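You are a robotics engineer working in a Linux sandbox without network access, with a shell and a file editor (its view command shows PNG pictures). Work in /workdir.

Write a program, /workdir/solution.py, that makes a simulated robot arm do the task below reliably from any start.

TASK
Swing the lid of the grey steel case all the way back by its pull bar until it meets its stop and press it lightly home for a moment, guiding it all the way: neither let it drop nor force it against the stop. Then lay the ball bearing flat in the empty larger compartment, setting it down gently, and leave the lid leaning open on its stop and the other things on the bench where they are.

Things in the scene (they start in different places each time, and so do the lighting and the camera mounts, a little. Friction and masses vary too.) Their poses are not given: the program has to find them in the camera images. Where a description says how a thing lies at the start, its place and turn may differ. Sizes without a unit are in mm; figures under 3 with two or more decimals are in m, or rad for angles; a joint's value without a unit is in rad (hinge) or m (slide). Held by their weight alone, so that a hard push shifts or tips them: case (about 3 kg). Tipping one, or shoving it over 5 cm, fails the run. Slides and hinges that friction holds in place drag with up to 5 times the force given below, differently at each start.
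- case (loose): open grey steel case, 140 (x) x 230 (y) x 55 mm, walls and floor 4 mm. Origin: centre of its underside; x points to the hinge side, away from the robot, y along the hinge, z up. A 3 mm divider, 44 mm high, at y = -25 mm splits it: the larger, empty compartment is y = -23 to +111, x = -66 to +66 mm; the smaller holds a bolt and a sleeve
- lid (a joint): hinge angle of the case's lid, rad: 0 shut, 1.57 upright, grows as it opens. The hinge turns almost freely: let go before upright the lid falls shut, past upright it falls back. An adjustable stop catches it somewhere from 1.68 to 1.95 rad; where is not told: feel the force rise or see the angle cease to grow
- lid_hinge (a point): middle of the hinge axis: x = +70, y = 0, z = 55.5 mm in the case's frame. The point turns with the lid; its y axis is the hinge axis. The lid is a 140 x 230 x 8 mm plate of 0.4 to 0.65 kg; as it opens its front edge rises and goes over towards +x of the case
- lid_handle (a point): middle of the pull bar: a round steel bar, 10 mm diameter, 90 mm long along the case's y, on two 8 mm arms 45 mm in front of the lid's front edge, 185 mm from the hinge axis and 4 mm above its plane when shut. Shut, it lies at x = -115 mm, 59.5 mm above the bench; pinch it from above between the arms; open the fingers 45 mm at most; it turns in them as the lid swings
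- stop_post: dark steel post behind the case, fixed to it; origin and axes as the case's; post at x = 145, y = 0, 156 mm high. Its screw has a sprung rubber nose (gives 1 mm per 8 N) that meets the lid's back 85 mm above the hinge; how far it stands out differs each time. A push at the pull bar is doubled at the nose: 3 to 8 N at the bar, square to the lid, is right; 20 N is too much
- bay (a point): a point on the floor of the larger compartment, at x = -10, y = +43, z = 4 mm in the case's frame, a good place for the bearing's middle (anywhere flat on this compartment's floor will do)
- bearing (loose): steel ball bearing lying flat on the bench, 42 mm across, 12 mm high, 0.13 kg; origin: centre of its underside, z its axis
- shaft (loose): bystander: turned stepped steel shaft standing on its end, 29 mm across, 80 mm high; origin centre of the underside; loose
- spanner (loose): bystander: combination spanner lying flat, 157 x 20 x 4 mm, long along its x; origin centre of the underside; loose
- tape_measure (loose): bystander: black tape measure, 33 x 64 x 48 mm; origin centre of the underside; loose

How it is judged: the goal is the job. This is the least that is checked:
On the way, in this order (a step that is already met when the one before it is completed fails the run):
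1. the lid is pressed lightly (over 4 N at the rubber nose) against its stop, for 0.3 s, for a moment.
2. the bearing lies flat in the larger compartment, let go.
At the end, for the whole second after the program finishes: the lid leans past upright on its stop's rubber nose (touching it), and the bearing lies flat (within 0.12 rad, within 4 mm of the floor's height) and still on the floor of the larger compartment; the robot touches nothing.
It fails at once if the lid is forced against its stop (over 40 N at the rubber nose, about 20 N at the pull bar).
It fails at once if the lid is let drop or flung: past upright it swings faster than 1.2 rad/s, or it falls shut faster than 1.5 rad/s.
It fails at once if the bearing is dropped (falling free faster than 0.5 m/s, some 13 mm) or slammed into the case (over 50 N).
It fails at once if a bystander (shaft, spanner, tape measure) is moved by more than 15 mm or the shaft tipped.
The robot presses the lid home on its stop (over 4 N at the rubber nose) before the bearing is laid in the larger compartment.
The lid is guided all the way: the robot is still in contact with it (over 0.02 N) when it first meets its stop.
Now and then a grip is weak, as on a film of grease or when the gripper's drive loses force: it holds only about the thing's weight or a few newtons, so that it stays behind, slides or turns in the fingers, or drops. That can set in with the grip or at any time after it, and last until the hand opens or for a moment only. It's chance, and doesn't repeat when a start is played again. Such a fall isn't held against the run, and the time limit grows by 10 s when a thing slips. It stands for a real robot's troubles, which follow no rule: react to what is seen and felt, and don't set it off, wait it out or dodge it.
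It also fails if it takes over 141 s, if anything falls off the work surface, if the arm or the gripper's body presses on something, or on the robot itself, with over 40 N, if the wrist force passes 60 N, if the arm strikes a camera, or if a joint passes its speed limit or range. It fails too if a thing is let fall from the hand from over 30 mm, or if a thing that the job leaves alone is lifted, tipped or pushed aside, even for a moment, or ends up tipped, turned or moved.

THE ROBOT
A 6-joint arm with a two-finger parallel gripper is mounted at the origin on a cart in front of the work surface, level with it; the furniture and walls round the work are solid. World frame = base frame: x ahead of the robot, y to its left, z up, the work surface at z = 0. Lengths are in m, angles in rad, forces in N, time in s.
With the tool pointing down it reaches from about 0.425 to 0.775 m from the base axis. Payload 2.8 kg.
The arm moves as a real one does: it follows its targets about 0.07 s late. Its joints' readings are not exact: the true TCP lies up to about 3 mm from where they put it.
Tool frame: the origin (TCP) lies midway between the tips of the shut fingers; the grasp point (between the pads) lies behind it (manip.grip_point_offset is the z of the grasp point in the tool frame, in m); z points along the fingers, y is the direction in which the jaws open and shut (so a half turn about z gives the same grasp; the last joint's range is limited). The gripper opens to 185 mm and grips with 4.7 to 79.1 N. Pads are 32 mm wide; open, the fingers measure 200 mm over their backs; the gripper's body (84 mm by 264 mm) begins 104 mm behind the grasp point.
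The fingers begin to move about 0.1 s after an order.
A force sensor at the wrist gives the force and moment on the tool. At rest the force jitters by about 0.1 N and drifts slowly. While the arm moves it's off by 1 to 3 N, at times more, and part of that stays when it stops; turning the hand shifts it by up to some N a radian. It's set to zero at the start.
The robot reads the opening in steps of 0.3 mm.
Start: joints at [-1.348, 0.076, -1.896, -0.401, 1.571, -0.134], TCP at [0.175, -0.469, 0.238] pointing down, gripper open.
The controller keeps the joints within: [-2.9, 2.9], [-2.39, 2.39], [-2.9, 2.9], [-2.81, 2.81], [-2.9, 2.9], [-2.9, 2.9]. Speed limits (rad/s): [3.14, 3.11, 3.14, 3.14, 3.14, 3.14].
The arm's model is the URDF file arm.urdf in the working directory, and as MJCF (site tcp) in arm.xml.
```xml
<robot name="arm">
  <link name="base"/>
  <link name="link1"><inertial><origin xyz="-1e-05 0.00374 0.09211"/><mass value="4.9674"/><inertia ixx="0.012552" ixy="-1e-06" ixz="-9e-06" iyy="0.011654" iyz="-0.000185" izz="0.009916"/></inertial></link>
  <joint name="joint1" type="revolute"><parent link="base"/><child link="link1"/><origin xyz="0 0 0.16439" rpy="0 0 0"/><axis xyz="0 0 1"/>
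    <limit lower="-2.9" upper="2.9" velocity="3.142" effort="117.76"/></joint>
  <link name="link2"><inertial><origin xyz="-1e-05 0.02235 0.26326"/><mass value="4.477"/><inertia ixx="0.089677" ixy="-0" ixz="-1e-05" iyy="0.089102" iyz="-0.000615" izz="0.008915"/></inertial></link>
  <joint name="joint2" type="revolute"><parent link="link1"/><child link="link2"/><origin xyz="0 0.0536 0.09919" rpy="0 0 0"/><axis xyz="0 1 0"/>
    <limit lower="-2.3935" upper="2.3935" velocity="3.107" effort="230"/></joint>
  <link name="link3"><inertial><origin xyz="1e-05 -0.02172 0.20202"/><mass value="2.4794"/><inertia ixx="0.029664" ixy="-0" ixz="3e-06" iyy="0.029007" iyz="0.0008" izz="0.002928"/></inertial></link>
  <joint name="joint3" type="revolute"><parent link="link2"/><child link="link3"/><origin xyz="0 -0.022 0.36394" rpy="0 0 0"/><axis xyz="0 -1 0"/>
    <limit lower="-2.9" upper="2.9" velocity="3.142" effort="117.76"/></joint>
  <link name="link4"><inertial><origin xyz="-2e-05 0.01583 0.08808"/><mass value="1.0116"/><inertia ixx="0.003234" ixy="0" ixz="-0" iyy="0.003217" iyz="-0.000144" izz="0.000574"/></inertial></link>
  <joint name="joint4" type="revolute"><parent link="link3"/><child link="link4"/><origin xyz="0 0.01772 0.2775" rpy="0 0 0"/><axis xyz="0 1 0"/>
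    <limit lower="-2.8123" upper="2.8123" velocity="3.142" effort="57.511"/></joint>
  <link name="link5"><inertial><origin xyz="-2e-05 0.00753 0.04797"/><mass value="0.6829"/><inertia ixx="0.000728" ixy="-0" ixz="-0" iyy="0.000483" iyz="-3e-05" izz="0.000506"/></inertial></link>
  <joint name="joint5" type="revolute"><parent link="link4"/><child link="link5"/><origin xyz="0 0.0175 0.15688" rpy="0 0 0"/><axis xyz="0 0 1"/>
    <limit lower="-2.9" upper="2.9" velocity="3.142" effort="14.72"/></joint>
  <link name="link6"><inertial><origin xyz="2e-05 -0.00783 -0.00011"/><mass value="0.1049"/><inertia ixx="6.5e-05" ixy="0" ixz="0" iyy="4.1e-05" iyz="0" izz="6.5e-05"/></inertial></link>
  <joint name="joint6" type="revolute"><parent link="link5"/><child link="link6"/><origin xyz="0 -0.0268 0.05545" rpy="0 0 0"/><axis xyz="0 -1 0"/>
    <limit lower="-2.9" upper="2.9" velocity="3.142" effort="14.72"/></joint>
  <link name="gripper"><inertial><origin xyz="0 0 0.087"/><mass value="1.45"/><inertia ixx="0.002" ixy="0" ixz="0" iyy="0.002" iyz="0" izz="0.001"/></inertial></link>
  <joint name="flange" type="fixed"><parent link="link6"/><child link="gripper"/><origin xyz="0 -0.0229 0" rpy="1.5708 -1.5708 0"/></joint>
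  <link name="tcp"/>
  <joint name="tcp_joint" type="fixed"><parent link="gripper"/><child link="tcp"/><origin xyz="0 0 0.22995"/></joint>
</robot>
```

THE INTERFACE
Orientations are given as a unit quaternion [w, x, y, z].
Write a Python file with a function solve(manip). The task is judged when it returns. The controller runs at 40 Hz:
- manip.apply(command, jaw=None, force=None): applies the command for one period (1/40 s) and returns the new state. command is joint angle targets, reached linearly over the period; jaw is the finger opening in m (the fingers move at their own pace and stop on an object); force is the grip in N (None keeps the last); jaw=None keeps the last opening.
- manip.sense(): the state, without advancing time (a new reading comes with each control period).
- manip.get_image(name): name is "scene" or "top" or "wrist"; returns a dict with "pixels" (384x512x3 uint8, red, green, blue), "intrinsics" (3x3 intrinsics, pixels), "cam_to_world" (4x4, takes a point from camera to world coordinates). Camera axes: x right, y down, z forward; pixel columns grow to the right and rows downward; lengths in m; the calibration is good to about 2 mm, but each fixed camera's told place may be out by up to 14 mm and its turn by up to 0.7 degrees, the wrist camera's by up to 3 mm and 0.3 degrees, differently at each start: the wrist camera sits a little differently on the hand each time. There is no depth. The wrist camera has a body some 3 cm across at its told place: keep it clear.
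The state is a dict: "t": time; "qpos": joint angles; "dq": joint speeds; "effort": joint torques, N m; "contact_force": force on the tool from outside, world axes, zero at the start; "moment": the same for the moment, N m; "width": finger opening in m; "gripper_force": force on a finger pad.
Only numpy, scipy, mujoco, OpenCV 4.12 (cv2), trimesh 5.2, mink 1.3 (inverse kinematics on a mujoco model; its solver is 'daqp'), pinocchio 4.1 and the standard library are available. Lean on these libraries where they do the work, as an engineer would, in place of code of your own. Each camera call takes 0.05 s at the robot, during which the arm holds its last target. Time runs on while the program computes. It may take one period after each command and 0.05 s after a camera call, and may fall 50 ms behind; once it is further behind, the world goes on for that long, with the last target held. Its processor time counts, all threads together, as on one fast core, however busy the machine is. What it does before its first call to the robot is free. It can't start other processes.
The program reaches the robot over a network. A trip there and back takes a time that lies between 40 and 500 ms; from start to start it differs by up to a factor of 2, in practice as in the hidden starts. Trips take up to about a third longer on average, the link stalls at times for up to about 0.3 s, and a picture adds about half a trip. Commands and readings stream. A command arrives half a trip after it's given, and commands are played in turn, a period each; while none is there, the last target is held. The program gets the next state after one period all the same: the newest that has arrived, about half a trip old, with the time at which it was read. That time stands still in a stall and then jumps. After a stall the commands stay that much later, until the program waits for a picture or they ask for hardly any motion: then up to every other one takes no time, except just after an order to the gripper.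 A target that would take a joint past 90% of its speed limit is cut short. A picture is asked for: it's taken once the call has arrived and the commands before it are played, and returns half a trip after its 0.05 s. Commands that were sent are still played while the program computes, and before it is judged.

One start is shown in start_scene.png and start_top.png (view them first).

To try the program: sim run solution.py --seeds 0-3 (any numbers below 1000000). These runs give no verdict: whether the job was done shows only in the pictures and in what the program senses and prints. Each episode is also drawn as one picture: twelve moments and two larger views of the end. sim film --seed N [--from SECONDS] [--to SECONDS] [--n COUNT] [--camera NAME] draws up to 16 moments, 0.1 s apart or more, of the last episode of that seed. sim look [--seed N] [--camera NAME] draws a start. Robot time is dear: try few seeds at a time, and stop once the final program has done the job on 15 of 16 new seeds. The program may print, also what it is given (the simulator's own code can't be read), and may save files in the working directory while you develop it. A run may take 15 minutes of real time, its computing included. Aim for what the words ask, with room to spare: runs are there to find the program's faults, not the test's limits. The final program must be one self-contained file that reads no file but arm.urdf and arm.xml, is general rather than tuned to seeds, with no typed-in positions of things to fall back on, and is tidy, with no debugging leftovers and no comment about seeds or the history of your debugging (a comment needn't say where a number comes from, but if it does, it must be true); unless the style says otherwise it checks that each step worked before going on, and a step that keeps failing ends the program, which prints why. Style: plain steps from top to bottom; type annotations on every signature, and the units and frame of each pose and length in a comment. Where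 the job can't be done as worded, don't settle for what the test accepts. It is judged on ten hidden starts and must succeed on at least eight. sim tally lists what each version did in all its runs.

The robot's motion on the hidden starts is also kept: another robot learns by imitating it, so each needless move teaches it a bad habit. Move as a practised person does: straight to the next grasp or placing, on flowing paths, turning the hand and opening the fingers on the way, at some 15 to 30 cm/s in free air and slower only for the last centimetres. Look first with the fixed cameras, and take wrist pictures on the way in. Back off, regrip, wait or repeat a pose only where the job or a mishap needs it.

View /workdir/start_scene.png

View /workdir/start_top.png

```bash
cd /workdir; ls -la; cat arm.xml; sim --help; sim run --help; sim look --help; sim film --help; nproc
```

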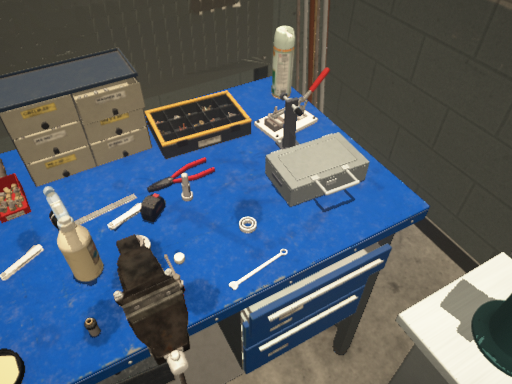

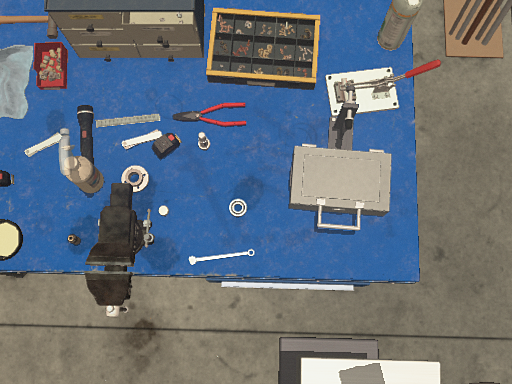

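```text
total 612
drwxr-xr-x  3 agent agent   4096 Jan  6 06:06 .
drwxr-xr-x 23 root  root    4096 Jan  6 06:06 ..
-rw-r--r--  1 agent agent   3038 Jan  1  1970 arm.urdf
-rw-r--r--  1 agent agent   2077 Jan  1  1970 arm.xml
drwxr-xr-x  2 agent agent   4096 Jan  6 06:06 pics
-rw-r--r--  1 agent agent 282444 Jan  1  1970 start_scene.png
-rw-r--r--  1 agent agent 319795 Jan  1  1970 start_top.png
<mujoco model="arm">
  <compiler angle="radian" eulerseq="XYZ"/>
  <worldbody>
    <body name="link1" pos="0 0 0.16439" euler="0 0 0">
      <joint name="joint1" axis="0 0 1" range="-2.9 2.9" armature="2.72"/>
      <inertial pos="-1e-05 0.00374 0.09211" mass="4.9674" fullinertia="0.012552 0.011654 0.009916 -1e-06 -9e-06 -0.000185"/>
      <body name="link2" pos="0 0.0536 0.09919" euler="0 0 0">
        <joint name="joint2" axis="0 1 0" range="-2.3935 2.3935" armature="7.1"/>
        <inertial pos="-1e-05 0.02235 0.26326" mass="4.477" fullinertia="0.089677 0.089102 0.008915 -0 -1e-05 -0.000615"/>
        <body name="link3" pos="0 -0.022 0.36394" euler="0 0 0">
          <joint name="joint3" axis="0 -1 0" range="-2.9 2.9" armature="2.46"/>
          <inertial pos="1e-05 -0.02172 0.20202" mass="2.4794" fullinertia="0.029664 0.029007 0.002928 -0 3e-06 0.0008"/>
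          <body name="link4" pos="0 0.01772 0.2775" euler="0 0 0">
            <joint name="joint4" axis="0 1 0" range="-2.8123 2.8123" armature="0.282"/>
            <inertial pos="-2e-05 0.01583 0.08808" mass="1.0116" fullinertia="0.003234 0.003217 0.000574 0 -0 -0.000144"/>
            <body name="link5" pos="0 0.0175 0.15688" euler="0 0 0">
              <joint name="joint5" axis="0 0 1" range="-2.9 2.9" armature="0.105"/>
              <inertial pos="-2e-05 0.00753 0.04797" mass="0.6829" fullinertia="0.000728 0.000483 0.000506 -0 -0 -3e-05"/>
              <body name="link6" pos="0 -0.0268 0.05545" euler="0 0 0">
                <joint name="joint6" axis="0 -1 0" range="-2.9 2.9" armature="0.0966"/>
                <inertial pos="2e-05 -0.00783 -0.00011" mass="0.1049" fullinertia="6.5e-05 4.1e-05 6.5e-05 0 0 0"/>
                <body name="gripper" pos="0 -0.0229 0" euler="1.5708 -1.5708 0">
                  <inertial pos="0 0 0.087" mass="1.45" diaginertia="0.002 0.002 0.001"/>
                  <site name="tcp" pos="0 0 0.22995"/>
                </body>
              </body>
            </body>
          </body>
        </body>
      </body>
    </body>
  </worldbody>
</mujoco>usage: sim [-h] {run,look,film,tally} ...

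positional arguments:
  {run,look,film,tally}

options:
  -h, --help            show this help message and exit
usage: sim run [-h] [--seeds SEEDS] [--film] program

positional arguments:
  program

options:
  -h, --help     show this help message and exit
  --seeds SEEDS
  --film
usage: sim look [-h] [--seed SEED] [--camera CAMERA]

options:
  -h, --help       show this help message and exit
  --seed SEED
  --camera CAMERA
usage: sim film [-h] [--seed SEED] [--from START] [--to STOP] [--n N]
                [--camera CAMERA]

options:
  -h, --help       show this help message and exit
  --seed SEED
  --from START
  --to STOP
  --n N
  --camera CAMERA
4
```

```bash
cd /workdir; for s in 1 2 3; do sim look --seed $s; done; sim look --seed 1 --camera wrist; sim look --seed 1 --camera top; ls -la pics; sim tally
```

```text
picture: /workdir/pics/look_1.png
picture: /workdir/pics/look_2.png
picture: /workdir/pics/look_3.png
picture: /workdir/pics/look_4.png
picture: /workdir/pics/look_5.png
total 1392
drwxr-xr-x 2 agent agent   4096 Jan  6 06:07 .
drwxr-xr-x 3 agent agent   4096 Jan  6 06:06 ..
-rw-r--r-- 1 agent agent 288355 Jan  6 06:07 look_1.png
-rw-r--r-- 1 agent agent 289488 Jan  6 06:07 look_2.png
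-rw-r--r-- 1 agent agent 285418 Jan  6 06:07 look_3.png
-rw-r--r-- 1 agent agent 221957 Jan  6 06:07 look_4.png
-rw-r--r-- 1 agent agent 323450 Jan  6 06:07 look_5.png
no runs yet
```

```bash
cd /workdir; python -c "
import cv2,numpy as np
I=[cv2.imread(f'pics/look_{i}.png') for i in range(1,6)]
print([i.shape for i in I])
I.append(I[0]*0)
cv2.imwrite('m.png',np.vstack([np.hstack(I[:3]),np.hstack(I[3:])]))"
```

View /workdir/m.png

```text
[(384, 512, 3), (384, 512, 3), (384, 512, 3), (384, 512, 3), (384, 512, 3)]
```

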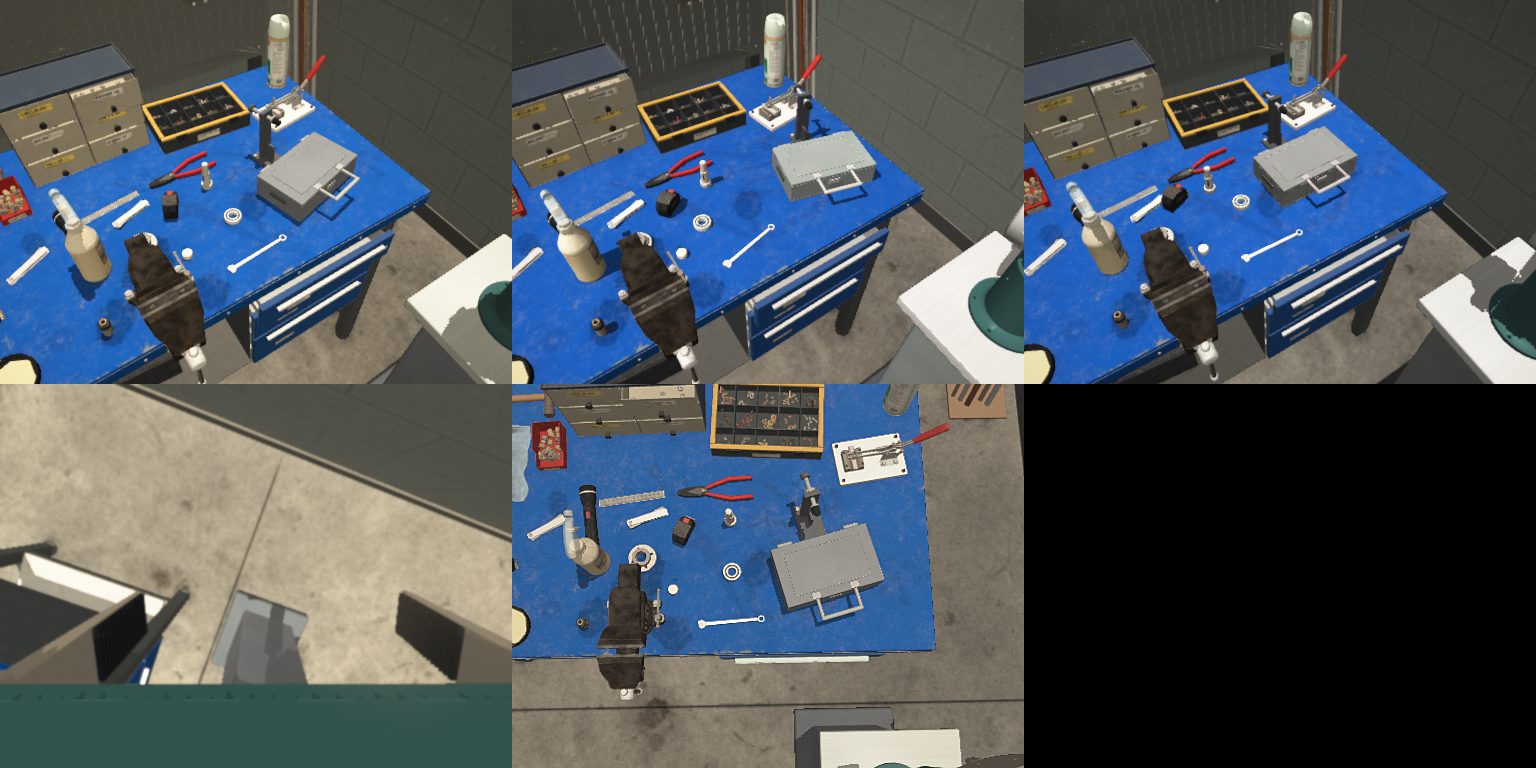

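```bash
cd /workdir; mkdir -p data; cat > probe.py <<'E'
import numpy as np, pickle, time, os
def solve(manip):
    np.set_printoptions(precision=4,suppress=True)
    print([a for a in dir(manip) if not a.startswith('_')], manip.grip_point_offset)
    s=manip.sense(); print(s)
    d={'s':s}
    for n in ['top','scene','wrist']:
        d[n]=manip.get_image(n); print(n,manip.sense()['t'],{k:v for k,v in d[n].items() if k!='pixels'})
    k=len(os.listdir('data'))
    pickle.dump(d,open(f'data/p{k}_{os.getpid()}.pkl','wb'))
E
sim run probe.py --seeds 0-3; ls data; cat arm.urdf | head -5
```

```text
seed 0: ran (2.61 s)
  peaks (forces smoothed over 0.04 s; joint_speed as a share of its limit): {'wrist_N': 0.14, 'joint_speed': 0.0}
  printed:
    ['Unreachable', 'apply', 'get_image', 'grip_point_offset', 'sense'] -0.0115
    {'t': 0.0, 'qpos': array([-1.348 ,  0.0767, -1.8964, -0.4005,  1.5708, -0.134 ]), 'dq': array([ 0.0011, -0.0004, -0.0023, -0.0014, -0.0018, -0.0002]), 'effort': array([  0.0075, -20.556 ,  23.728 ,  -5.408 ,  -0.0002,   0.0037]), 'contact_force': array([0., 0., 0.]), 'moment': array([-0.    , -0.0005,  0.0003]), 'gripper_force': 0.0, 'width': 0.184667}
    top 0.3 {'intrinsics': array([[575.6073,   0.    , 257.6778],
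           [  0.    , 575.6073, 193.3319],
           [  0.    ,   0.    ,   1.    ]]), 'cam_to_world': array([[-0.0101, -0.9789,  0.2043,  0.2597],
           [-0.9999,  0.0098, -0.0025,  0.293 ],
           [ 0.0004, -0.2043, -0.9789,  1.3556],
           [ 0.    ,  0.    ,  0.    ,  1.    ]])}
    scene 0.7333 {'intrinsics': array([[408.7781,   0.    , 253.7633],
           [  0.    , 408.7781, 186.8113],
           [  0.    ,   0.    ,   1.    ]]), 'cam_to_world': array([[-0.5752, -0.5959,  0.5604, -0.0447],
           [-0.8177,  0.4372, -0.3745,  0.6128],
           [-0.0219, -0.6736, -0.7387,  0.7669],
           [ 0.    ,  0.    ,  0.    ,  1.    ]])}
    wrist 1.175 {'intrinsics': array([[297.9677,   0.    , 255.5333],
           [  0.    , 297.9677, 193.3244],
           [  0.    ,   0.    ,   1.    ]]), 'cam_to_world': array([[-0.9373, -0.3397, -0.0779,  0.2129],
           [-0.3485,  0.9135,  0.2102, -0.5326],
           [-0.0003,  0.2241, -0.9746,  0.4486],
           [ 0.    ,  0.    ,  0.    ,  1.    ]])}
seed 1: ran (2.97 s)
  peaks (forces smoothed over 0.04 s; joint_speed as a share of its limit): {'wrist_N': 0.14, 'joint_speed': 0.0}
  printed:
    ['Unreachable', 'apply', 'get_image', 'grip_point_offset', 'sense'] -0.0115
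    {'t': 0.0, 'qpos': array([-1.348 ,  0.0768, -1.8964, -0.4005,  1.5708, -0.134 ]), 'dq': array([-0.0003,  0.0006, -0.002 , -0.0006,  0.0022,  0.0016]), 'effort': array([  0.0095, -20.5681,  23.7326,  -5.4066,   0.01  ,   0.0086]), 'contact_force': array([0., 0., 0.]), 'moment': array([0.006 , 0.004 , 0.0023]), 'gripper_force': 0.0, 'width': 0.184667}
    top 0.3583 {'intrinsics': array([[575.6073,   0.    , 257.6778],
           [  0.    , 575.6073, 193.3319],
           [  0.    ,   0.    ,   1.    ]]), 'cam_to_world': array([[-0.0187, -0.9833,  0.181 ,  0.2496],
           [-0.9998,  0.0188, -0.0014,  0.2853],
           [-0.002 , -0.181 , -0.9835,  1.3447],
           [ 0.    ,  0.    ,  0.    ,  1.    ]])}
    scene 0.9333 {'intrinsics': array([[408.7781,   0.    , 253.7633],
           [  0.    , 408.7781, 186.8113],
           [  0.    ,   0.    ,   1.    ]]), 'cam_to_world': array([[-0.5265, -0.6184,  0.5835, -0.025 ],
           [-0.8502,  0.3896, -0.3542,  0.6335],
           [-0.0083, -0.6825, -0.7308,  0.7619],
           [ 0.    ,  0.    ,  0.    ,  1.    ]])}
    wrist 1.5 {'intrinsics': array([[297.9677,   0.    , 255.5333],
           [  0.    , 297.9677, 193.3244],
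           [  0.    ,   0.    ,   1.    ]]), 'cam_to_world': array([[-0.9373, -0.3397, -0.0779,  0.2129],
           [-0.3485,  0.9135,  0.2102, -0.5326],
           [-0.0003,  0.2241, -0.9746,  0.4486],
           [ 0.    ,  0.    ,  0.    ,  1.    ]])}
seed 2: ran (2.59 s)
  peaks (forces smoothed over 0.04 s; joint_speed as a share of its limit): {'wrist_N': 0.14, 'joint_speed': 0.0}
  printed:
    ['Unreachable', 'apply', 'get_image', 'grip_point_offset', 'sense'] -0.0115
    {'t': 0.0, 'qpos': array([-1.348 ,  0.0768, -1.8964, -0.4005,  1.5708, -0.134 ]), 'dq': array([-0.0006, -0.0007,  0.0012,  0.0002,  0.0012, -0.0018]), 'effort': array([  0.0075, -20.5763,  23.7277,  -5.4082,   0.0006,  -0.0066]), 'contact_force': array([0., 0., 0.]), 'moment': array([-0.0001,  0.0009,  0.0007]), 'gripper_force': 0.0, 'width': 0.184667}
    top 0.3 {'intrinsics': array([[575.6073,   0.    , 257.6778],
           [  0.    , 575.6073, 193.3319],
           [  0.    ,   0.    ,   1.    ]]), 'cam_to_world': array([[-0.0257, -0.9788,  0.2032,  0.2429],
           [-0.9996,  0.0272,  0.0045,  0.274 ],
           [-0.0099, -0.203 , -0.9791,  1.3826],
           [ 0.    ,  0.    ,  0.    ,  1.    ]])}
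    scene 0.7333 {'intrinsics': array([[408.7781,   0.    , 253.7633],
           [  0.    , 408.7781, 186.8113],
           [  0.    ,   0.    ,   1.    ]]), 'cam_to_world': array([[-0.54  , -0.6184,  0.5709, -0.0519],
           [-0.8416,  0.4012, -0.3616,  0.6189],
           [-0.0054, -0.6757, -0.7371,  0.7675],
           [ 0.    ,  0.    ,  0.    ,  1.    ]])}
    wrist 1.1583 {'intrinsics': array([[297.9677,   0.    , 255.5333],
           [  0.    , 297.9677, 193.3244],
           [  0.    ,   0.    ,   1.    ]]), 'cam_to_world': array([[-0.9373, -0.3397, -0.0779,  0.2129],
           [-0.3485,  0.9135,  0.2102, -0.5326],
           [-0.0003,  0.2241, -0.9746,  0.4486],
           [ 0.    ,  0.    ,  0.    ,  1.    ]])}
seed 3: ran (2.75 s)
  peaks (forces smoothed over 0.04 s; joint_speed as a share of its limit): {'wrist_N': 0.14, 'joint_speed': 0.0}
  printed:
    ['Unreachable', 'apply', 'get_image', 'grip_point_offset', 'sense'] -0.0115
    {'t': 0.0, 'qpos': array([-1.348 ,  0.0768, -1.8965, -0.4005,  1.5708, -0.134 ]), 'dq': array([-0.0009,  0.0013,  0.0001,  0.0006, -0.0005, -0.0013]), 'effort': array([ -0.0002, -20.5899,  23.7256,  -5.3978,   0.005 ,  -0.0013]), 'contact_force': array([0., 0., 0.]), 'moment': array([-0.0047,  0.0007,  0.0036]), 'gripper_force': 0.0, 'width': 0.184667}
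    top 0.325 {'intrinsics': array([[575.6073,   0.    , 257.6778],
           [  0.    , 575.6073, 193.3319],
           [  0.    ,   0.    ,   1.    ]]), 'cam_to_world': array([[-0.012 , -0.9822,  0.1876,  0.2572],
           [-0.9999,  0.0119, -0.0016,  0.274 ],
           [-0.0007, -0.1876, -0.9822,  1.3758],
           [ 0.    ,  0.    ,  0.    ,  1.    ]])}
    scene 0.8083 {'intrinsics': array([[408.7781,   0.    , 253.7633],
           [  0.    , 408.7781, 186.8113],
           [  0.    ,   0.    ,   1.    ]]), 'cam_to_world': array([[-0.5104, -0.637 ,  0.5777, -0.0397],
           [-0.8598,  0.3638, -0.3583,  0.6324],
           [ 0.0181, -0.6796, -0.7334,  0.7724],
           [ 0.    ,  0.    ,  0.    ,  1.    ]])}
    wrist 1.3083 {'intrinsics': array([[297.9677,   0.    , 255.5333],
           [  0.    , 297.9677, 193.3244],
           [  0.    ,   0.    ,   1.    ]]), 'cam_to_world': array([[-0.9373, -0.3397, -0.0779,  0.2129],
           [-0.3485,  0.9135,  0.2102, -0.5326],
           [-0.0003,  0.2241, -0.9746,  0.4486],
           [ 0.    ,  0.    ,  0.    ,  1.    ]])}
4 run
p0_1025.pkl
p1_1023.pkl
p2_1020.pkl
p3_1018.pkl
<robot name="arm">
  <link name="base"/>
  <link name="link1"><inertial><origin xyz="-1e-05 0.00374 0.09211"/><mass value="4.9674"/><inertia ixx="0.012552" ixy="-1e-06" ixz="-9e-06" iyy="0.011654" iyz="-0.000185" izz="0.009916"/></inertial></link>
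  <joint name="joint1" type="revolute"><parent link="base"/><child link="link1"/><origin xyz="0 0 0.16439" rpy="0 0 0"/><axis xyz="0 0 1"/>
    <limit lower="-2.9" upper="2.9" velocity="3.142" effort="117.76"/></joint>
```

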